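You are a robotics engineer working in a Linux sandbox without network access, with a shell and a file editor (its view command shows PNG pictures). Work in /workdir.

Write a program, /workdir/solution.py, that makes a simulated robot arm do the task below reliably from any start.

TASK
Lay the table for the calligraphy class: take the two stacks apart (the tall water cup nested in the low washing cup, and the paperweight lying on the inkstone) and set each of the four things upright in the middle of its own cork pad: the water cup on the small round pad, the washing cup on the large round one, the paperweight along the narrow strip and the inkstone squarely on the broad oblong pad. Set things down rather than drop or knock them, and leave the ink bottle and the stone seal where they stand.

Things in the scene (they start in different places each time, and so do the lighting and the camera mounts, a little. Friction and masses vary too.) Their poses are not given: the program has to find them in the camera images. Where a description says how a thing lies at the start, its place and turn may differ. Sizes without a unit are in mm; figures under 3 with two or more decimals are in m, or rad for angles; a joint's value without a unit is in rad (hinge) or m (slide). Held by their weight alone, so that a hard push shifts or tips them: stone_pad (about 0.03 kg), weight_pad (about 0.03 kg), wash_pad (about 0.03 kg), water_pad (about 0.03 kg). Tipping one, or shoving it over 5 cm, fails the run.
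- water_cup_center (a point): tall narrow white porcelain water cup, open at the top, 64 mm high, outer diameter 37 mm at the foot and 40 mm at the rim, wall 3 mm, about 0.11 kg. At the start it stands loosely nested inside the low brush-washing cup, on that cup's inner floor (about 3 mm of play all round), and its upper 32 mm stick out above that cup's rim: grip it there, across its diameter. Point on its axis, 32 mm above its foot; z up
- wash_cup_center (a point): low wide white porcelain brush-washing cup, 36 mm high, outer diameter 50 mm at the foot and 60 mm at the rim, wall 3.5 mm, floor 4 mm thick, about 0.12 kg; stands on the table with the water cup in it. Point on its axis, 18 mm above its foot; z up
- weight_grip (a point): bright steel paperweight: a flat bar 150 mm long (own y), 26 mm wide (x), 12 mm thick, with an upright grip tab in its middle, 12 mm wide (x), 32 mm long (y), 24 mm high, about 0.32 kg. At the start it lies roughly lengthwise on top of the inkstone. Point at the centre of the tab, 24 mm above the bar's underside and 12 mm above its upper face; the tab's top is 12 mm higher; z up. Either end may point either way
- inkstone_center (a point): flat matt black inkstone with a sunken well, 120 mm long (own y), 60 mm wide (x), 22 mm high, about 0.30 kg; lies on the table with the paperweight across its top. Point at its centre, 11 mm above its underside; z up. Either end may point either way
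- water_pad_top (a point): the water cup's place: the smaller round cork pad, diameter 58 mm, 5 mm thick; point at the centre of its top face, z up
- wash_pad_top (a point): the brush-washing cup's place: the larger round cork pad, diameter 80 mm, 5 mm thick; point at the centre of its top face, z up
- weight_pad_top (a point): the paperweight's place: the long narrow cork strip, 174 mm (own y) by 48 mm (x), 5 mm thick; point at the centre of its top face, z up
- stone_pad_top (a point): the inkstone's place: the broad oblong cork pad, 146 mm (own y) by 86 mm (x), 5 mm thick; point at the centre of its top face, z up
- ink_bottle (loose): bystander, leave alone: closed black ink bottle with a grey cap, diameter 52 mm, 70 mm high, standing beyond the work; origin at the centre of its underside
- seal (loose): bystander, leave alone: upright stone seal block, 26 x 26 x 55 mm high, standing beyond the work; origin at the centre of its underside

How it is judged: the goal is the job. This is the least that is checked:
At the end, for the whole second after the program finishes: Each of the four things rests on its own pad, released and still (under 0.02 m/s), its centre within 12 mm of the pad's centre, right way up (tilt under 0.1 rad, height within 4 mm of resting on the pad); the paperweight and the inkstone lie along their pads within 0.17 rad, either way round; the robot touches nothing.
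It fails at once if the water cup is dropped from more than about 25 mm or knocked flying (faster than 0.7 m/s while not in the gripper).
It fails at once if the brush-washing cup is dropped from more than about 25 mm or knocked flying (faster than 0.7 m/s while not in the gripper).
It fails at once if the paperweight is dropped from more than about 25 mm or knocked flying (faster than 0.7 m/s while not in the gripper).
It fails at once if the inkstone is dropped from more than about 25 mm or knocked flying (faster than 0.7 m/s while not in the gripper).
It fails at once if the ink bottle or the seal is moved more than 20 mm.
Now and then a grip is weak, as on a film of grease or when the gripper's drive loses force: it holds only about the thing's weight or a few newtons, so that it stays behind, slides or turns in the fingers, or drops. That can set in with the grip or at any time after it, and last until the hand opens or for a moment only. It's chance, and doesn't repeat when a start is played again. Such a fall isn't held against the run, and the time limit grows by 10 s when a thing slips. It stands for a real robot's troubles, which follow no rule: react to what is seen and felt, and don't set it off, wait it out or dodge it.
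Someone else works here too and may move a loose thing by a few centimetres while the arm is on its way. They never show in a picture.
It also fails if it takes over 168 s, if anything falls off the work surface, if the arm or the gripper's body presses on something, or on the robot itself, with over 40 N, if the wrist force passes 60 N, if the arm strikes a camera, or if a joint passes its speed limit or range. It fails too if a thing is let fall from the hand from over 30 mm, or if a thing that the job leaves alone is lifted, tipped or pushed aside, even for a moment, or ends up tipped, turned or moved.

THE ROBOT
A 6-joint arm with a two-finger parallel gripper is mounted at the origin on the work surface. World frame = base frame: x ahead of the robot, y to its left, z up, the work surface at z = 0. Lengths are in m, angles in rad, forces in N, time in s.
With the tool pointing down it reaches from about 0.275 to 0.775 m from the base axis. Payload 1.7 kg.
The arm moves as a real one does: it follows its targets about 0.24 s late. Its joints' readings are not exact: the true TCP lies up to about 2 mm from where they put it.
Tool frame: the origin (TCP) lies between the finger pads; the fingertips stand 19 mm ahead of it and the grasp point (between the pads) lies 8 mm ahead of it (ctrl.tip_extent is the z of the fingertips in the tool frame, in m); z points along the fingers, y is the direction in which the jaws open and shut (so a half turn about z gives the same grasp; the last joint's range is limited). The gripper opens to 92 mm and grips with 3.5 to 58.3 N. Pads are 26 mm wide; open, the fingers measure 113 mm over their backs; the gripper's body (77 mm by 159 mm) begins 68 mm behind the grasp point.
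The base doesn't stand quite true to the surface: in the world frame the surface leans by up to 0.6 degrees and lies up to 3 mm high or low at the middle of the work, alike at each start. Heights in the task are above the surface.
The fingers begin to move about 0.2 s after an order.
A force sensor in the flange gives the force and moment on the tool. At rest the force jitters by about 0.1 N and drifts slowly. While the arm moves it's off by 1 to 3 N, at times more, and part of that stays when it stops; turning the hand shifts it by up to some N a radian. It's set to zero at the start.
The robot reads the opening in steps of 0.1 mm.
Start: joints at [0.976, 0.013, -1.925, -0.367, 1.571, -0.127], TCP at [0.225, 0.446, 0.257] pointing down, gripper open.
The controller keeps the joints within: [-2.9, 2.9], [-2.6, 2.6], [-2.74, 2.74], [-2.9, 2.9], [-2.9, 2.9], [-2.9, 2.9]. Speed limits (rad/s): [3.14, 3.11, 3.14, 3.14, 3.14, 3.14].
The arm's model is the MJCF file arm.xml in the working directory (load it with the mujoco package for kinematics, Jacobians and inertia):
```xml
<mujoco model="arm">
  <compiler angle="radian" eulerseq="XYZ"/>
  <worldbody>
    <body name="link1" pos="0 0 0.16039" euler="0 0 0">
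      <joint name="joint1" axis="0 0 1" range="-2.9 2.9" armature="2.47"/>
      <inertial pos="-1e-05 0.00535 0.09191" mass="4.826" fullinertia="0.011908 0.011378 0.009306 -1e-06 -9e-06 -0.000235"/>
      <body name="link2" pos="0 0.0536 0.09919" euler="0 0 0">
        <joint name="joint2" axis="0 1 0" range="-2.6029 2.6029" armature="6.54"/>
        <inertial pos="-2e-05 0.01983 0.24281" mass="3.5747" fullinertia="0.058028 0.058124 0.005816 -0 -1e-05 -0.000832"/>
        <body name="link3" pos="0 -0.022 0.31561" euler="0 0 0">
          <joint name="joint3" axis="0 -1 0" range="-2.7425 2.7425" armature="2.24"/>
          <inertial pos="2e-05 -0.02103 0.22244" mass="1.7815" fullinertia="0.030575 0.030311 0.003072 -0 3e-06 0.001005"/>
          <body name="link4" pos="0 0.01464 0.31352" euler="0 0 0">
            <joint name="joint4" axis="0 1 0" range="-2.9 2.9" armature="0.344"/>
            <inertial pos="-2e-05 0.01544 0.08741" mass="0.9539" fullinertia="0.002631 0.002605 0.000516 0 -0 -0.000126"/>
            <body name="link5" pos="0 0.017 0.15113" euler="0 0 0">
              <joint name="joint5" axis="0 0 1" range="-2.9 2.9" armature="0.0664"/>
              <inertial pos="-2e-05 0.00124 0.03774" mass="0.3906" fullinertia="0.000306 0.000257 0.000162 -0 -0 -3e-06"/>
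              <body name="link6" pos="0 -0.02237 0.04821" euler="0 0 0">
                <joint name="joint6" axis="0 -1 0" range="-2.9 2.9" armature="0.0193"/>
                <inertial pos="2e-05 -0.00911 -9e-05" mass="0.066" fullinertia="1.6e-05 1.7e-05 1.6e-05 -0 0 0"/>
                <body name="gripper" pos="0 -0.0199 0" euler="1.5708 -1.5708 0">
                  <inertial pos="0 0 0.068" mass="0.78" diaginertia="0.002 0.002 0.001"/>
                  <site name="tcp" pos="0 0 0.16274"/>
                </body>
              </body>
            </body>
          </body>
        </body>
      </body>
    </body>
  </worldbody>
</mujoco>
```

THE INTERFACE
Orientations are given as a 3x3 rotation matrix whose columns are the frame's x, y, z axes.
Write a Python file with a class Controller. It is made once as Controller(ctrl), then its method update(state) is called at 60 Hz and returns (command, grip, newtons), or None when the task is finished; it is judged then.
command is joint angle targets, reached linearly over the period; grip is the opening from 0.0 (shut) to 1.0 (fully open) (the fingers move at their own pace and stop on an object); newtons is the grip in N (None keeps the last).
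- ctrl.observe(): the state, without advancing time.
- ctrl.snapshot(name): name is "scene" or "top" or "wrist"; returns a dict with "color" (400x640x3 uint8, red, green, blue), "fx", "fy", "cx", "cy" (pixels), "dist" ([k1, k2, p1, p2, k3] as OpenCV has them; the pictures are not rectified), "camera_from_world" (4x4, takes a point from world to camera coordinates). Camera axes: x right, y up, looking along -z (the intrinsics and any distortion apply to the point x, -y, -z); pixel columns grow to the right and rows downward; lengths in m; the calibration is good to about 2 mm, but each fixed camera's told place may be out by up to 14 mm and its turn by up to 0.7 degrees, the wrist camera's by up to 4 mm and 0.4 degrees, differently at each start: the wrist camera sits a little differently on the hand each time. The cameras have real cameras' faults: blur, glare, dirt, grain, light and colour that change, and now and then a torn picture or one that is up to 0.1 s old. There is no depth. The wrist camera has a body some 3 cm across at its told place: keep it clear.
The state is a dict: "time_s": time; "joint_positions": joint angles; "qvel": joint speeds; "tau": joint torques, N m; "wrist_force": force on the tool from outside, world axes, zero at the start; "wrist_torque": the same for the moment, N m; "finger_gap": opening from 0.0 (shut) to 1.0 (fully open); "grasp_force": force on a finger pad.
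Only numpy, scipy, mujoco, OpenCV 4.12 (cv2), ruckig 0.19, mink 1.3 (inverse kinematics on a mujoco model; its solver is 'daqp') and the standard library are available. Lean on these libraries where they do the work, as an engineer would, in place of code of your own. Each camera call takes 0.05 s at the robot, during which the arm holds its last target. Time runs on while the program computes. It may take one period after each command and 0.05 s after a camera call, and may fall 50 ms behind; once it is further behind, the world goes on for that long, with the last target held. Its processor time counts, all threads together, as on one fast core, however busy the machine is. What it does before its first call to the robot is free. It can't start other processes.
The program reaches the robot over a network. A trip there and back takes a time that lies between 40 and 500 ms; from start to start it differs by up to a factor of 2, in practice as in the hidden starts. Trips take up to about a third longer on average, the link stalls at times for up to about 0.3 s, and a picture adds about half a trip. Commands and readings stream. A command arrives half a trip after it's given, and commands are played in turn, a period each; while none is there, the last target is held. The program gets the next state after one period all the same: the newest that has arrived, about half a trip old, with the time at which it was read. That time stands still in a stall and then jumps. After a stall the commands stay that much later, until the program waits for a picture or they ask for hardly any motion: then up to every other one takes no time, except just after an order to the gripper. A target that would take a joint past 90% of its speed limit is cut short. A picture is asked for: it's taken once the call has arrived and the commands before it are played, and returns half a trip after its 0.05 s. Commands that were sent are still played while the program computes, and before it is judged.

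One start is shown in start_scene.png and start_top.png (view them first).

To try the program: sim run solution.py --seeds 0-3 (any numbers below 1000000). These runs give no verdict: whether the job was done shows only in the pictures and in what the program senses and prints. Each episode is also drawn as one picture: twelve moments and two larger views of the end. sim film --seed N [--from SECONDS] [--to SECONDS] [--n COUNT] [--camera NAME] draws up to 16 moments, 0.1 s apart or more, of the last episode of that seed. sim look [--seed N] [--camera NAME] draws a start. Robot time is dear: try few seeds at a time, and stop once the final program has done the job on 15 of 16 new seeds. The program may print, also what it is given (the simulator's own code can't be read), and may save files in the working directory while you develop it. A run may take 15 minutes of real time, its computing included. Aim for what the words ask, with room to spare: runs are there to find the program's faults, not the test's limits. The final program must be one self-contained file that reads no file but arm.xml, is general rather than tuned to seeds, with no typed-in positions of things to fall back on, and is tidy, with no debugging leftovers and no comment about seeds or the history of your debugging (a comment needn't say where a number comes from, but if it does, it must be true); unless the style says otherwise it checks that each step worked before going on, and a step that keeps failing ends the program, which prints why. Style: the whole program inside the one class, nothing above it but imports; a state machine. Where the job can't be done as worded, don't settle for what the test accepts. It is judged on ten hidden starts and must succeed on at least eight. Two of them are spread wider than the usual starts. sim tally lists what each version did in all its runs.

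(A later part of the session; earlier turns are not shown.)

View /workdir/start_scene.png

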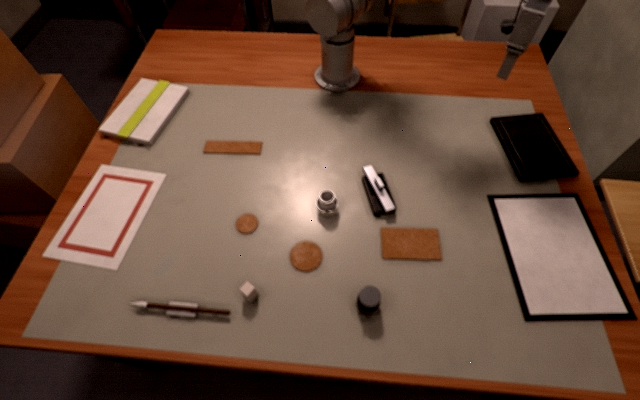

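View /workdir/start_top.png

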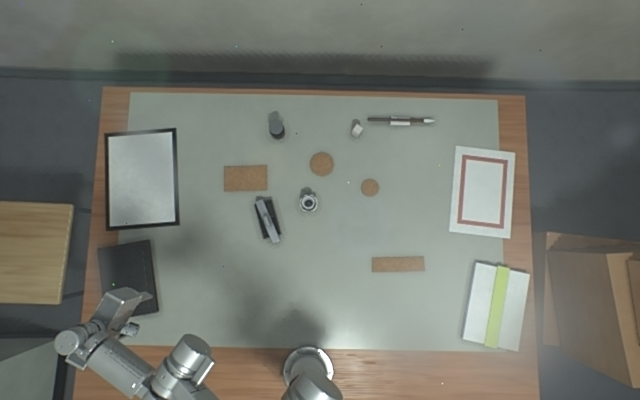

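```bash
cd /workdir; cat > top.txt <<'E'
import itertools
from collections import Counter, deque
from types import SimpleNamespace

import cv2
import mink
import mujoco
import numpy as np
import ruckig
from scipy import fft
from scipy.optimize import least_squares


class Controller:
    """Takes two stacks apart and sets each of the four things on its cork pad.

    A state machine. Each state_* method is a generator that yields once per control period
    and returns the name of the next state:

        survey -> measure_pads -> choose -> locate -> reach -> grasp -> lift -> carry
               -> aim -> set_down -> release -> check -> choose ... -> inspect -> done

    put_back, recover and search deal with slips and with things that are not where they
    were; a step that keeps failing leads to give_up.

    A pose is (x, y, z, yaw). For the hand it is the TCP, pointing down, and the heading of
    the tool's x axis; for a thing it is the middle of its underside and the heading of its
    long side. Lengths are in m.
    """

    PERIOD = 1 / 60
    FULL_OPENING = 0.092
    REACH = (0.29, 0.76)
    WRIST_TURN = 1.9  # the hand's heading stays this close to the arm's
    LOOK_HEIGHT = 0.135  # of the TCP; the fingertips then clear everything on the table
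    CARRY_HEIGHT = 0.038  # of a carried thing's underside, unless something is in the way
    PAD_HEIGHT = 0.005
    FIRM_GRIP, LIGHT_GRIP = 25.0, 12.0
    TRIES = 4
    INSPECT_UNTIL = 150.0

    # size: radius or half sides; tips: fingertips' height over the underside when gripped;
    # width: between the jaws; under: the thing it starts on and its height there; load: N.
    THINGS = {
        "weight": SimpleNamespace(size=(0.075, 0.013), height=0.036, tips=0.019, width=0.012,
                                  opening=0.042, under=("stone", 0.022), load=3.1),
        "stone": SimpleNamespace(size=(0.060, 0.030), height=0.022, tips=0.008, width=0.060,
                                 opening=0.082, under=None, load=2.9),
        "water": SimpleNamespace(size=(0.020,), height=0.064, tips=0.040, width=0.040,
                                 opening=0.068, under=("wash", 0.004), load=1.1),
        "wash": SimpleNamespace(size=(0.030,), height=0.036, tips=0.013, width=0.060,
                                opening=0.084, under=None, load=1.2),
    }
    PADS = ("stone_pad", "weight_pad", "wash_pad", "water_pad")

    # Kinds of edge: outward change in (brightness, warmth), and the slope that counts as faint.
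    EDGES = {"cork": ((0, -1), 0.02), "dark": ((1, 0), 0.04), "bright": ((-1, 0), 0.012),
             "hollow": ((1, 0), 0.012), "steel": ((1, 1.5), 0.015)}
    # Edge models, each a list of outlines: (kind, height, radius or half sides, share of the score).
    MODELS = {
        "weight": [("steel", 0.012, (0.075, 0.013), 0.7), ("steel", 0.036, (0.016, 0.006), 0.3)],
        "stone": [("dark", 0.022, (0.060, 0.030), 1.0)],
        "water": [("bright", 0.064, (0.020,), 0.5), ("hollow", 0.064, (0.017,), 0.5)],
        "wash": [("bright", 0.036, (0.030,), 0.5), ("hollow", 0.036, (0.0265,), 0.5)],
        "weight_pad": [("cork", 0.005, (0.087, 0.024), 1.0)],
        "stone_pad": [("cork", 0.005, (0.073, 0.043), 1.0)],
        "water_pad": [("cork", 0.005, (0.029,), 1.0)],
        "wash_pad": [("cork", 0.005, (0.040,), 1.0)],
    }
    # How the two stacks and the bystanders look from the fixed cameras.
    FAR_MODELS = {
        "weight": [("steel", 0.034, (0.075, 0.013), 0.5), ("dark", 0.016, (0.060, 0.032), 0.5)],
        "water": [("bright", 0.068, (0.022,), 0.3), ("hollow", 0.068, (0.015,), 0.4),
                  ("steel", 0.036, (0.031,), 0.3)],
        "bottle": [("dark", 0.045, (0.026,), 0.5), ("dark", 0.020, (0.026,), 0.5)],
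        "seal": [("bright", 0.055, (0.013, 0.013), 1.0)],
    }
    BYSTANDERS = {"bottle": (0.034, 0.070), "seal": (0.027, 0.055)}  # radius to keep out of, height
    AREA_CENTRE, AREA_REACH = np.array([0.53, 0.0]), (0.33, 0.46)  # searched in the fixed cameras

    def __init__(self, ctrl):
        cv2.setNumThreads(1)
        model = mujoco.MjModel.from_xml_path("arm.xml")
        self.commanded, self.measured = mink.Configuration(model), mink.Configuration(model)
        self.tcp_task = mink.FrameTask("tcp", "site", position_cost=1.0, orientation_cost=1.0)
        self.ctrl = ctrl
        self.state = ctrl.observe()
        self.commanded.update(self.state["joint_positions"])
        self.hand = self.measured_hand()
        self.home = self.hand.copy()
        self.opening, self.newtons = self.FULL_OPENING, self.FIRM_GRIP
        self.lifts = deque(maxlen=6)  # the latest upward forces on the tool

        self.poses = {}  # of things and pads, as last seen
        self.bystanders = []  # discs: x, y, radius, height
        self.plane = np.zeros(3)  # the surface: z = plane . (1, x, y)
        self.camera_shift = np.zeros(2)  # correction to the wrist camera's place, along and across the hand
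        self.placed, self.inspected = set(), set()
        self.name = None  # the thing being moved
        self.held = None  # its pose relative to the hand
        self.landing = None  # the hand's pose in which it should come to rest
        self.route = None
        self.setbacks, self.trouble = Counter(), ""
        self.steps = self.state_survey()

    def update(self, state):
        self.state = state
        self.lifts.append(state["wrist_force"][2])
        while self.steps is not None:
            try:
                next(self.steps)
                return self.commanded.q, self.opening / self.FULL_OPENING, self.newtons
            except StopIteration as end:
                self.enter(end.value)
        return None

    def enter(self, state):
        self.steps = None if state == "done" else getattr(self, "state_" + state)()

    def setback(self, reason, state):
        """Count a failed step: the state to go on with, or give_up if it keeps failing."""
        self.trouble = f"{self.name}: {reason}" if self.name else reason
        self.setbacks[self.trouble] += 1
        print(f"{self.state['time_s']:.1f} s, {self.trouble}")
        return state if self.setbacks[self.trouble] < self.TRIES else "give_up"

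    @property
    def thing(self):
        return self.THINGS[self.name]

    # ------------------------------------------------------------------ states

    def state_survey(self):
        """Find everything roughly in a fixed camera, changing camera on each new try."""
        yield from self.withdraw()
        view = self.make_view(self.ctrl.snapshot(("top", "scene")[self.setbacks.total() % 2]))
        self.poses, self.bystanders = {}, []
        for name in self.PADS:
            self.poses[name] = self.candidates(view, self.MODELS[name], self.obstacles())[0]
        for name in ("weight", "water"):
            below, height = self.THINGS[name].under
            self.poses[below] = self.candidates(view, self.FAR_MODELS[name], self.obstacles())[0]
            self.poses[name] = self.poses[below] + (0, 0, height, 0)
        for name, bulk in self.BYSTANDERS.items():
            likely = self.candidates(view, self.FAR_MODELS[name], self.obstacles(), prefer_far=True)
            self.bystanders += [(*pose[:2], *bulk) for pose in likely]
        return "measure_pads"

    def state_measure_pads(self):
        """Look at each pad closely; this also calibrates the wrist camera and finds the surface."""
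        self.camera_shift, shift = np.zeros(2), None
        sightings = {}
        for name in sorted(self.PADS, key=lambda pad: -self.bearing(self.poses[pad])):
            rough = self.poses[name]
            if self.is_long(name):
                yaws = [self.hand_yaw(rough, rough[3] + np.pi / 2)]
            elif shift is None:
                yaws = sorted(self.bearing(rough) + np.array([-1.3, 1.3]), key=lambda a: abs(a - self.hand[3]))
            else:
                yaws = [self.bearing(rough)]
            spots = []
            for yaw in yaws:
                yield from self.travel(self.look_pose(rough, yaw))
                pose = yield from self.sight(name, rough, 0.05, [0.0], 0.3, height_play=0.01)
                if pose is None:
                    return self.setback(f"{name} is not where the fixed camera showed it", "survey")
                sightings[name] = pose, yaw
                spots.append(pose[:2])
            if len(yaws) == 2:
                shift = np.linalg.solve(self.turn(yaws[1]) - self.turn(yaws[0]), spots[0] - spots[1])
                if np.linalg.norm(shift) > 0.009:
                    return self.setback(f"two looks at {name} disagree", "survey")

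        self.camera_shift = shift
        exact = np.array([pose + (*self.turn(yaw) @ shift, 0, 0) for pose, yaw in sightings.values()])
        drift = np.median(exact[:, :2] - [self.poses[name][:2] for name in sightings], axis=0)
        # A weak pull towards level keeps the fit sound when the pads lie in a row.
        rows = np.vstack([np.c_[np.ones(4), exact[:, :2]], [[0, 0.15, 0], [0, 0, 0.15]]])
        self.plane = np.linalg.lstsq(rows, np.r_[exact[:, 2], 0, 0], rcond=None)[0]
        self.bystanders = [(x + drift[0], y + drift[1], *bulk) for x, y, *bulk in self.bystanders]
        for name in self.THINGS:
            self.poses[name] = self.poses[name] + (*drift, self.surface(self.poses[name]), 0)
        for name, pose in zip(sightings, exact):
            self.poses[name] = np.r_[pose[:2], self.surface(pose), pose[3]]
        return "choose"

    def state_choose(self):
        """Take the nearest thing that has nothing lying on it."""
        yield
        waiting = [name for name in self.THINGS if name not in self.placed]
        covered = [self.THINGS[name].under[0] for name in waiting if self.THINGS[name].under]
        free = [name for name in waiting if name not in covered]
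        if not free:
            return "inspect"
        self.name = min(free, key=lambda name: np.linalg.norm(self.poses[name][:2] - self.hand[:2]))
        return "locate"

    def state_locate(self):
        """Look down on the thing from a safe height."""
        guess = self.poses[self.name]
        self.opening = self.FULL_OPENING
        yield from self.travel(self.look_pose(guess, self.grip_yaw(guess)))
        if not (yield from self.sight_thing(self.name, 0.06, 0.6)):
            return self.setback("not seen where it was", "search")
        return "reach"

    def state_search(self):
        """Look for the thing over a wider patch, then wherever the fixed cameras suggest."""
        if (yield from self.look_around(self.poses[self.name])):
            return "locate"
        yield from self.withdraw()
        edges = self.FAR_MODELS.get(self.name) or self.MODELS[self.name]
        taken = self.obstacles(leaving_out=(self.name, *self.PADS, *(self.thing.under or ())[:1]))
        views = [self.make_view(self.ctrl.snapshot(camera)) for camera in ("top", "scene")]
        for pair in zip(*(self.candidates(view, edges, taken) for view in views)):
            for guess in pair:
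                if (yield from self.look_around(guess)):
                    return "locate"
        self.trouble = f"{self.name}: not found standing upright anywhere"
        return "give_up"

    def state_reach(self):
        """Bring the open fingers just over the thing, look once more, and lower them round it."""
        seen = self.poses[self.name]
        if not self.REACH[0] - 0.015 < np.linalg.norm(seen[:2]) < self.REACH[1] + 0.015:
            self.trouble = f"{self.name}: out of reach"
            return "give_up"
        yaw = self.grip_yaw(seen)
        self.opening = self.thing.opening
        if np.linalg.norm(seen[:2] - self.hand[:2]) > 0.03 or abs(yaw - self.hand[3]) > 0.3:
            yield from self.travel(np.r_[seen[:2], self.hand[2], yaw])
        over = np.r_[seen[:2], seen[2] + self.thing.height + self.ctrl.tip_extent + 0.012, yaw]
        yield from self.move(over, 0.2, via=np.r_[over[:2], self.hand[2], yaw])
        if not (yield from self.sight_thing(self.name, 0.02, 0.15)):
            return self.setback("gone from under the hand", "locate")
        pose = self.poses[self.name]
        if np.linalg.norm(pose[:2] - seen[:2]) > 0.008:
            return self.setback("moved while the hand came down", "locate")
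        if self.is_long(self.name):
            yaw += self.wrap(pose[3] - yaw)
        goal = np.r_[pose[:2], pose[2] + self.thing.tips + self.ctrl.tip_extent, yaw]
        blocked = self.pressing(10.0)
        yield from self.move(goal, 0.05, via=np.r_[goal[:2], self.hand[2], yaw], stop=blocked)
        yield from self.settle(stop=blocked)
        if blocked():
            yield from self.move(over, 0.1)
            return self.setback("the fingers met something on the way down", "locate")
        return "grasp"

    def state_grasp(self):
        """Close the fingers and check the width and the force of the grip."""
        self.opening, self.newtons = 0.0, self.FIRM_GRIP
        firm = yield from self.wait(3.0, until=lambda: self.state["grasp_force"] > 0.7 * self.FIRM_GRIP)
        yield from self.wait(0.25)
        if not firm or abs(self.gap() - self.thing.width) > 0.004:
            return self.setback("the grip is weak or of the wrong width", "recover")
        self.held = self.nominal_hold()
        return "lift"

    def state_lift(self):
        """Raise the thing to the height of its route and see that it came along."""
        self.landing = self.hand.copy()
        self.route = self.plan_route()
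        yield from self.move(np.r_[self.hand[:2], self.route.goal[2], self.hand[3]], 0.08, stop=self.lost)
        hold = yield from self.sight_hold()
        if self.lost():
            return self.setback("slipped out of the fingers", "recover")
        self.held = hold
        if hold is None or hold[2] < self.nominal_hold()[2] - 0.005:
            return self.setback("slid or turned in the fingers", "put_back")
        return "carry"

    def state_put_back(self):
        """Set an insecurely held thing down where it came from, to grip it afresh."""
        yield from self.lower()
        return "recover"

    def state_recover(self):
        """Let go and look for the thing again."""
        yield from self.let_go()
        return "search" if np.linalg.norm(self.poses[self.name][:2] - self.hand[:2]) > 0.02 else "locate"

    def state_carry(self):
        """Follow the route to the pad, stopping if the thing falls."""
        yield from self.move(self.route.goal, 0.25, via=self.route.via, stop=self.lost)
        return self.dropped() if self.lost() else "aim"

    def state_aim(self):
        """Just over the pad, see how the thing sits in the hand and whether the pad is still there."""
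        pad_name = self.name + "_pad"
        pad = self.poses[pad_name]
        hover = pad[2] + self.CARRY_HEIGHT - self.nominal_hold()[2]
        yield from self.move(np.r_[self.hand[:2], hover, self.hand[3]], 0.1, stop=self.lost)
        self.held = yield from self.sight_hold()
        if self.lost():
            return self.dropped()
        hold = self.nominal_hold() if self.held is None else self.held
        view = self.hide(self.view, self.hull(self.name, self.from_hand(hold)))
        found = self.detect(view, pad_name, pad, 0.06, [pad[2]], 0.4, 0.0005)
        if found.fit > max(0.25, 0.8 * found.seen) and np.linalg.norm(found.pose[:2] - pad[:2]) > 0.006:
            self.poses[pad_name] = found.pose
            self.route = self.plan_route(hold)
            yield from self.move(np.r_[self.hand[:2], self.route.goal[2], self.hand[3]], 0.08, stop=self.lost)
            return self.setback("its pad has moved", "carry")
        self.landing = self.landing_pose(hold, self.hand[3])
        return "set_down"

    def state_set_down(self):
        """Lower the thing until the pad is felt to bear it."""
        touched = yield from self.lower()
        if self.lost():
            return self.dropped()
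        if not touched:
            print(f"{self.state['time_s']:.1f} s, {self.name}: down on its pad, but no firm contact felt")
        self.poses[self.name] = self.poses[self.name + "_pad"] + (0, 0, self.PAD_HEIGHT, 0)
        return "release"

    def state_release(self):
        if not (yield from self.let_go()):
            return self.setback("the fingers did not open", "release")
        return "check"

    def state_check(self):
        """See that the thing stands in the middle of its pad; if not, it is picked up again."""
        pad_name = self.name + "_pad"
        self.placed.discard(self.name)
        self.opening = self.FULL_OPENING
        guess = self.poses[self.name]
        yaw = self.hand_yaw(guess, guess[3] if self.is_long(self.name) else self.hand[3])
        yield from self.travel(self.look_pose(guess, yaw))
        if not (yield from self.sight_thing(self.name, 0.05, 0.4)):
            return self.setback("not seen on its pad", "search")
        pose, pad = self.poses[self.name], self.poses[pad_name]
        found = self.detect(self.hide(self.view, self.hull(self.name, pose)), pad_name, pad, 0.05, [pad[2]], 0.3, 0.001)
        if found.fit > max(0.25, 0.8 * found.seen):
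            pad = self.poses[pad_name] = found.pose
        offset = np.linalg.norm(pose[:2] - pad[:2])
        skew = abs(self.wrap(pose[3] - pad[3])) if self.is_long(self.name) else 0.0
        print(f"{self.state['time_s']:.1f} s, {self.name}: {1000 * offset:.1f} mm and {skew:.3f} rad off its pad's middle")
        if offset > 0.006 or skew > 0.07:
            return self.setback("badly placed", "reach")
        self.placed.add(self.name)
        self.inspected.add(self.name)
        return "choose"

    def state_inspect(self):
        """Go round all the things once more, as they may have been moved since they were placed."""
        waiting = self.placed - self.inspected
        if waiting and self.state["time_s"] < self.INSPECT_UNTIL:
            self.name = min(waiting, key=lambda name: np.linalg.norm(self.poses[name][:2] - self.hand[:2]))
            return "check"
        yield from self.settle()
        print("The table is laid." + (f" No time for a second look at: {', '.join(waiting)}." if waiting else ""))
        return "done"

    def state_give_up(self):
        """Stop, after setting down whatever is in the hand, and say why."""
        print(f"Giving up. {self.trouble}")
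        if self.opening == 0.0:
            if not self.lost():
                self.held, self.landing = None, np.r_[self.hand[:2], self.landing_height(), self.hand[3]]
                yield from self.lower()
            yield from self.let_go()
        yield from self.rise()
        return "done"

    # ------------------------------------------------------------------ handling

    def gap(self):
        return self.state["finger_gap"] * self.FULL_OPENING

    def lost(self):
        return self.gap() < self.thing.width - 0.006

    def dropped(self):
        self.poses[self.name] = np.r_[self.measured_hand()[:2], self.surface(self.hand), self.hand[3]]
        return self.setback("fell out of the fingers", "recover")

    def pressing(self, newtons):
        """A test of whether the upward force on the tool has grown by so much from now."""
        limit = np.mean(self.lifts) + newtons
        return lambda: min(self.lifts[-1], self.lifts[-2]) > limit

    def nominal_hold(self):
        return np.array([0, 0, -self.thing.tips - self.ctrl.tip_extent, 0])

    def from_hand(self, hold):
        return self.hand + (*self.turn(self.hand[3]) @ hold[:2], *hold[2:])

    def landing_height(self):
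        return self.surface(self.hand) - self.nominal_hold()[2]

    def landing_pose(self, hold, near_yaw):
        """The hand's pose that puts the held thing in the middle of its pad."""
        pad = self.poses[self.name + "_pad"]
        yaw = near_yaw + self.wrap(pad[3] - hold[3] - near_yaw) if self.is_long(self.name) else near_yaw
        return np.r_[pad[:2] - self.turn(yaw) @ hold[:2], pad[2] + self.PAD_HEIGHT - self.nominal_hold()[2], yaw]

    def lower(self):
        """Lower the held thing at the landing pose until it is felt to rest; whether it was.

        The grip is eased first, so that the thing slides in the fingers rather than being
        pressed hard while the news of the contact is still on its way.
        """
        self.newtons = self.LIGHT_GRIP
        sag = 0.022 if self.held is None else max(0.0, self.nominal_hold()[2] - self.held[2])
        near = np.r_[self.landing[:2], min(self.hand[2], self.landing[2] + sag + 0.005), self.landing[3]]
        bumped = self.pressing(self.thing.load + 6.0)
        yield from self.move(near, 0.05, via=np.r_[near[:2], self.hand[2], near[3]],
                             stop=lambda: bumped() or self.lost())
        yield from self.wait(0.3, until=bumped)
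        resting = self.pressing(self.thing.load + 2.0)

        def touched():
            return bumped() or resting()

        yield from self.move(self.landing - (0, 0, 0.005, 0), 0.004 if sag < 0.01 else 0.007,
                             stop=lambda: touched() or self.lost())
        felt = yield from self.wait(0.6, until=touched)
        if felt:
            yield from self.move(np.r_[self.hand[:2], self.measured_hand()[2], self.hand[3]], 0.03)
        return felt

    def let_go(self):
        """Open the fingers and, once they are open, draw them up past the thing; whether they opened."""
        self.opening, self.newtons = self.thing.opening, self.FIRM_GRIP
        self.inspected.clear()
        opened = yield from self.wait(3.0, until=lambda: self.gap() > self.opening - 0.006)
        if opened:
            yield from self.move(self.hand + (0, 0, 0.04, 0), 0.12)
        return opened

    # ------------------------------------------------------------------ planning

    def surface(self, pose):
        return self.plane @ (1, pose[0], pose[1])

    @staticmethod
    def bearing(pose):
        return np.arctan2(pose[1], pose[0])

    @staticmethod
    def wrap(angle):
        """An angle between undirected lines."""
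        return (angle + np.pi / 2) % np.pi - np.pi / 2

    def hand_yaw(self, place, axis):
        """The hand's heading along an axis, either way round, that needs the least turn of the wrist."""
        bearing = self.bearing(place)
        turns = self.wrap(axis - bearing) + np.array([-np.pi, 0, np.pi])
        turns = turns[np.abs(turns) < self.WRIST_TURN]
        return bearing + turns[np.abs(turns - self.hand[3] + self.bearing(self.hand)).argmin()]

    def grip_yaw(self, place):
        """The hand's heading for the thing at a place: along it, or for a cup where the fingers have room."""
        if self.is_long(self.name):
            return self.hand_yaw(place, place[3])
        others = self.obstacles(leaving_out=(self.name, *self.PADS, *(self.thing.under or ())[:1]))
        yaws = self.bearing(place) + np.linspace(-1.5, 1.5, 11)

        def cost(yaw):
            fingers = place[:2] + np.outer([-1, 1], self.turn(yaw)[:, 1]) * (self.thing.opening / 2 + 0.005)
            room = (np.linalg.norm(fingers[:, None] - others[:, :2], axis=2) - others[:, 2]).min()
            return 0.004 * abs(yaw - self.bearing(place)) - min(room, 0.04)

        return min(yaws, key=cost)

    def look_pose(self, place, yaw, height=LOOK_HEIGHT):
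        """The hand's pose from which the wrist camera looks almost straight down on a place."""
        spot = place[:2] - 0.018 * self.turn(yaw)[:, 0]
        radius = np.linalg.norm(spot)
        return np.r_[spot * np.clip(radius, *self.REACH) / radius, self.surface(place) + height, yaw]

    @staticmethod
    def discs(size):
        """Discs (x, y, radius) that cover a circle or, but for its very corners, an oblong."""
        if len(size) == 1:
            return np.array([[0, 0, size[0]]])
        along = np.linspace(-1, 1, int(np.ceil(size[0] / size[1])) + 1) * (size[0] - 0.8 * size[1])
        return np.c_[along, 0 * along, np.full(len(along), 1.2 * size[1])]

    def obstacles(self, leaving_out=()):
        """All that is on the table, as discs: x, y, radius and height over the surface."""
        rows = list(self.bystanders)
        for name, pose in self.poses.items():
            if name not in leaving_out:
                height = self.THINGS[name].height if name in self.THINGS else self.PAD_HEIGHT
                for x, y, radius in self.discs(self.MODELS[name][0][2]):
                    rows.append((*pose[:2] + self.turn(pose[3]) @ (x, y), radius,
                                 pose[2] - self.surface(pose) + height))
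        return np.reshape(rows, (-1, 4))

    def plan_route(self, hold=None):
        """A level curve to the pad, as low as can be and over as little as can be, in case the thing falls."""
        hold = self.nominal_hold() if hold is None else hold
        start = self.hand
        goal = self.landing_pose(hold, self.grip_yaw(self.poses[self.name + "_pad"]))
        others = self.obstacles(leaving_out=(self.name, self.name + "_pad"))
        finger = self.thing.width / 2 + 0.005
        body = np.vstack([self.discs(self.thing.size), [(0, -finger, 0.014), (0, finger, 0.014)]])
        options = []
        for bend in np.linspace(-0.8, 0.8, 17):
            via = (start + goal) / 2 + bend * np.r_[self.turn(np.pi / 2) @ (goal - start)[:2], 0, 0]
            path = self.curve(start, via, goal, np.linspace(0, 1, 40)[:, None])
            spots = np.array([pose[:2] + body[:, :2] @ self.turn(pose[3]).T for pose in path])
            room = np.linalg.norm(spots[:, :, None] - others[:, :2], axis=3) - body[:, 2:] - others[:, 2]
            height = np.max(others[(room < 0.015).any((0, 1)), 3] + 0.016, initial=self.CARRY_HEIGHT)
            length = np.linalg.norm(np.diff(path[:, :2], axis=0), axis=1).sum()
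            radii = np.linalg.norm(path[:, :2], axis=1)
            beyond = np.abs(radii - np.clip(radii, *self.REACH)).mean()
            cost = length * (1 + 3 * (room < 0).any((1, 2)).mean()) + 6 * height + 1000 * beyond
            options.append((cost, via, height))
        _, via, height = min(options, key=lambda option: option[0])
        level = max(self.surface(start), self.surface(goal)) + height - hold[2]
        via[2] = goal[2] = max(level, start[2])
        return SimpleNamespace(via=via, goal=goal)

    # ------------------------------------------------------------------ motion

    def measured_hand(self):
        self.measured.update(self.state["joint_positions"])
        tool = self.measured.get_transform_frame_to_world("tcp", "site").as_matrix()
        joints = self.measured.q
        return np.r_[tool[:3, 3], joints[0] - joints[5]]

    @staticmethod
    def tool_frame(pose):
        cos, sin = np.cos(pose[3]), np.sin(pose[3])
        return np.array([[cos, sin, 0, pose[0]], [sin, -cos, 0, pose[1]], [0, 0, -1, pose[2]], [0, 0, 0, 1]])

    def command(self, pose):
        self.hand = pose
        self.tcp_task.set_target(mink.SE3.from_matrix(self.tool_frame(pose)))
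        for _ in range(2):
            step = mink.solve_ik(self.commanded, [self.tcp_task], 1.0, "daqp", damping=1e-6)
            self.commanded.integrate_inplace(step, 1.0)

    @staticmethod
    def curve(start, via, goal, share):
        return (1 - share) ** 2 * start + 2 * share * (1 - share) * via + share ** 2 * goal

    def move(self, goal, speed, via=None, stop=None):
        """Move the hand along a line, or a curve drawn towards via; brake as soon as stop() holds."""
        start = self.hand
        via = (start + goal) / 2 if via is None else via
        legs = 2 * np.array([via - start, goal - via])
        length, angle = np.linalg.norm(legs[:, :3], axis=1).max() + 1e-4, np.abs(legs[:, 3]).max() + 1e-4
        plan, now, generator = ruckig.InputParameter(1), ruckig.OutputParameter(1), ruckig.Ruckig(1, self.PERIOD)
        plan.current_position, plan.target_position = [0.0], [1.0]
        plan.max_velocity = [min(speed / length, 1.4 / angle)]
        plan.max_acceleration = [min(max(2.5 * speed, 0.4) / length, 4.0 / angle)]
        plan.max_jerk = [8 * plan.max_acceleration[0]]
        result = ruckig.Result.Working
        while result == ruckig.Result.Working:
            if stop and stop():
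                plan.control_interface = ruckig.ControlInterface.Velocity
            result = generator.update(plan, now)
            now.pass_to_input(plan)
            self.command(self.curve(start, via, goal, min(now.new_position[0], 1.0)))
            yield

    def rise(self):
        height = self.surface(self.hand) + self.LOOK_HEIGHT
        if self.hand[2] < height - 0.025:
            yield from self.move(np.r_[self.hand[:2], height, self.hand[3]], 0.3)

    def travel(self, goal):
        """Move the empty hand over everything on the table, swinging round the base."""
        if np.linalg.norm(goal[:2] - self.hand[:2]) < 0.025:
            yield from self.move(goal, 0.3, via=np.r_[self.hand[:2], goal[2], self.hand[3]]
                                 if abs(goal[3] - self.hand[3]) < 0.1 else None)
            return
        yield from self.rise()
        via = (self.hand + goal) / 2
        via[:2] *= max(1.0, 0.4 / np.linalg.norm(via[:2]))
        yield from self.move(goal, 0.4, via=via)

    def withdraw(self):
        """Take the arm out of the fixed cameras' view."""
        if np.linalg.norm(self.hand - self.home) > 0.001:
            yield from self.travel(self.home)
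            yield from self.wait(0.4)

    def wait(self, seconds, until=None):
        """Hold still for so long, or until a condition holds; whether it did."""
        for _ in range(round(seconds / self.PERIOD)):
            if until and until():
                return True
            yield
        return False

    def settle(self, stop=None):
        """Wait for the readings to show that the arm has arrived."""
        yield from self.wait(2.0, until=lambda: np.linalg.norm((self.measured_hand() - self.hand)[:3]) < 0.001
                             or (stop and stop()))

    # ------------------------------------------------------------------ looking

    def look(self):
        """Take a wrist picture at rest into self.view, with the fingers masked out."""
        yield from self.wait(0.45)
        for _ in range(5):
            before = self.measured_hand()
            view = self.make_view(self.ctrl.snapshot("wrist"))
            yield
            tool = self.tool_frame(self.hand)
            if np.linalg.norm((np.linalg.inv(tool) @ view.camera)[:3, 3] - self.camera_mount) < 0.0012:
                break
            yield from self.wait(0.15)
        view.camera[:2, 3] += self.turn(self.hand[3]) @ self.camera_shift
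        for side in (-1, 1):
            across = side * (self.gap() / 2 + np.array([-0.002, 0.014]))
            box = np.array(list(itertools.product((-0.016, 0.016), across, (-0.06, 0.021))))
            view = self.hide(view, box @ tool[:3, :3].T + tool[:3, 3])
        self.view = view

    def sight(self, name, guess, reach, bases, yaw_reach, height_play=0.003):
        """The pose of a thing or pad near a guess, or None if two pictures fail to show it."""
        for _ in range(2):
            yield from self.look()
            found = self.detect(self.view, name, guess, reach, bases, yaw_reach, height_play)
            if found.seen > 0.4 and found.fit > 0.62 * found.seen and found.score > 0.45 * found.seen:
                return found.pose
        return None

    def sight_thing(self, name, reach, yaw_reach):
        """Bring the pose of a standing thing up to date; whether it was seen."""
        guess, under = self.poses[name], self.THINGS[name].under
        levels = [0.0, self.PAD_HEIGHT] + ([under[1]] if name == "weight" else [])
        pose = yield from self.sight(name, guess, reach, self.surface(guess) + np.array(levels), yaw_reach)
        if pose is None:
            return False
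        self.poses[name] = np.r_[pose[:2], self.resting_height(name, pose), pose[3]]
        if under and under[0] not in self.placed and np.linalg.norm(self.poses[under[0]][:2] - guess[:2]) < 0.02 \
                and self.poses[name][2] - self.surface(pose) > 0.003:
            self.poses[under[0]][:2] = pose[:2]
        return True

    def resting_height(self, name, pose):
        """The height of a thing's underside, going by what it rests on."""
        surface, under = self.surface(pose), self.THINGS[name].under
        if name == "weight" and pose[2] - surface > 0.013:
            return surface + under[1]
        pads = self.obstacles(leaving_out=self.THINGS)[len(self.bystanders):]
        if (np.linalg.norm(pads[:, :2] - pose[:2], axis=1) < pads[:, 2]).any():
            return surface + self.PAD_HEIGHT
        if name == "water" and np.linalg.norm(self.poses[under[0]][:2] - pose[:2]) < 0.06:
            return surface + under[1]
        return surface

    def sight_hold(self):
        """The pose of the held thing relative to the hand, or None if it doesn't hang level there."""
        guess = self.from_hand(self.nominal_hold())
        pose = yield from self.sight(self.name, guess, 0.012, guess[2] - np.arange(0, 0.025, 0.004), 0.04)
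        if pose is None:
            return None
        return np.r_[(pose - self.hand)[:2] @ self.turn(self.hand[3]), (pose - self.hand)[2:]]

    def look_around(self, guess):
        """Look for the thing from higher up, turned any way; whether it was seen."""
        self.opening, self.poses[self.name] = self.FULL_OPENING, guess
        yield from self.travel(self.look_pose(guess, self.bearing(guess), 0.2))
        return (yield from self.sight_thing(self.name, 0.12, np.pi / 2))

    def hull(self, name, pose):
        """World points whose convex hull holds a thing, with a small margin."""
        thing = self.THINGS[name]
        points = self.outline(np.add(thing.size, 0.002), 0.002)[0] @ self.turn(pose[3]).T + pose[:2]
        top = self.MODELS[name][0][1]
        return np.vstack([np.c_[points, np.full(len(points), pose[2] + z)] for z in (0, top)])

E
python - <<'E'
s=open('/workdir/vis.txt').read()
s=s.replace("taken, nearest_x=0.0):","taken, prefer_far=False):").replace("        scores[places[..., 0] < nearest_x] = -1\n","        if prefer_far:\n            scores += places[..., 0]\n").replace("axis=2) < radius] = -1","axis=2) < radius + 0.012] = -1")
t=open('/workdir/top.txt').read()
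t=t.replace("            before = self.measured_hand()\n","").replace("        self.opening, self.newtons = self.FULL_OPENING, self.FIRM_GRIP\n","""        camera = np.linalg.inv(ctrl.snapshot("wrist")["camera_from_world"])
        tool = self.measured.get_transform_frame_to_world("tcp", "site").as_matrix()
        self.camera_mount = (np.linalg.inv(tool) @ camera)[:3, 3]
        self.view = None  # the latest wrist picture
        self.opening, self.newtons = self.FULL_OPENING, self.FIRM_GRIP
""")
open('/workdir/solution.py','w').write(t+s)
E
cat > devtail.txt <<'E'


import pickle, time, os
Base = Controller
class Controller(Base):
    def __init__(s, c):
        s.L=[]; s.D=[]; s.cur='survey'; s.tag=None
        np.set_printoptions(precision=4,suppress=True,linewidth=200)
        super().__init__(c)
    def enter(s, st):
        s.cur=st; s.D.append(('state',s.state['time_s'],st,s.name)); super().enter(st)
        if st=='done': s.dump()
    def dump(s):
        if s.tag is None: s.tag=int(time.time()*1000)
        pickle.dump((s.L,s.D,s.plane,s.camera_shift,s.bystanders),open(f'd/r_{s.tag}.pk','wb'))
        print('log',s.tag,'plane',s.plane,'shift',s.camera_shift)
    def make_view(s, shot):
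        v=super().make_view(shot); v.shot=shot; return v
    def detect(s, view, name, *a, **k):
        r=super().detect(view,name,*a,**k)
        s.D.append(('det',s.state['time_s'],s.cur,name,view.shot,view.camera.copy(),view.mask.astype('u1'),vars(r),s.hand.copy(),a)); return r
    def update(s, st):
        s.L.append((st,s.hand.copy(),s.cur,s.name,s.opening,s.newtons))
        if st['time_s']>165 and s.tag is None: s.dump()
        try: return super().update(st)
        except Exception:
            s.dump(); raise
E
cat > dev.sh <<'E'
cat solution.py devtail.txt > dev.py; sim run dev.py --seeds $1
E
cat > show.py <<'E'
import sys,pickle,glob,cv2,numpy as np,mujoco
from solution import Controller as C
v=C.__new__(C);np.set_printoptions(precision=1,suppress=True,linewidth=200)
def load(tag): return pickle.load(open(glob.glob(f'd/r_*{tag}.pk')[0],'rb'))
def pic(e):
    view=v.make_view(e[4]);view.camera=e[5];im=cv2.undistort(e[4]['color'],view.k,e[4]['dist'])[...,::-1].copy();pose=e[7]['pose']
    im[e[6]==0]=im[e[6]==0]*.75
    for k,z,size,_ in v.MODELS[e[3]]:
        p,_,_=v.outline(size,.005);p=p@v.turn(pose[3]).T+pose[:2]
        for u in v.project(view,np.c_[p,np.full(len(p),pose[2]+z)]): cv2.circle(im,tuple(np.rint(u*16).astype(int).tolist()),16,(0,255,0),-1,cv2.LINE_AA,4)
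    cv2.putText(im,f"{e[1]:.1f} {e[2]} {e[3]} s{e[7]['score']:.2f} f{e[7]['fit']:.2f}/{e[7]['seen']:.2f}",(5,22),0,.7,(0,255,255),2);return im
def sheet(es,f='m.png',n=4):
    ims=[cv2.resize(pic(e),(480,300),interpolation=cv2.INTER_AREA) for e in es];ims+=[ims[0]*0]*(-len(ims)%n)
    cv2.imwrite(f,np.vstack([np.hstack(ims[i:i+n]) for i in range(0,len(ims),n)]))
if __name__=='__main__':
    L,D,pl,sh,by=load(sys.argv[1]);t0,t1=(map(float,sys.argv[2:4]) if len(sys.argv)>2 else (0,999))
    for e in D:
        if not t0<=e[1]<=t1: continue
        if e[0]=='state': print('%.1f'%e[1],e[2],e[3])
        else:
            r=e[7];p=r['pose'];print('      %.1f'%e[1],e[3],p[:3]*1000,'%.3f'%p[3],'s%.2f f%.2f/%.2f'%(r['score'],r['fit'],r['seen']),'rel',np.r_[(p-e[8])[:2]@v.turn(e[8][3]),(p-e[8])[2]]*1000)
    sheet([e for e in D if e[0]=='det' and t0<=e[1]<=t1 and e[2]!='measure_pads'][:28])
E
sh dev.sh 0
```

```text
seed 0: ran (64.46 s, 1.55 s of it while the program computed)
  peaks (forces smoothed over 0.04 s; joint_speed as a share of its limit): {'wrist_N': 20.59, 'joint_speed': 0.46}
  printed:
    20.2 s, weight: slid or turned in the fingers
    33.2 s, weight: slid or turned in the fingers
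    45.9 s, weight: slid or turned in the fingers
    58.4 s, weight: slid or turned in the fingers
    Giving up. weight: slid or turned in the fingers
    log 1799217142499 plane [-0.0014 -0.0023  0.0041] shift [ 0.0015 -0.    ]
seed 0 drawn, picture: /workdir/pics/film_5_0.png
1 run
```

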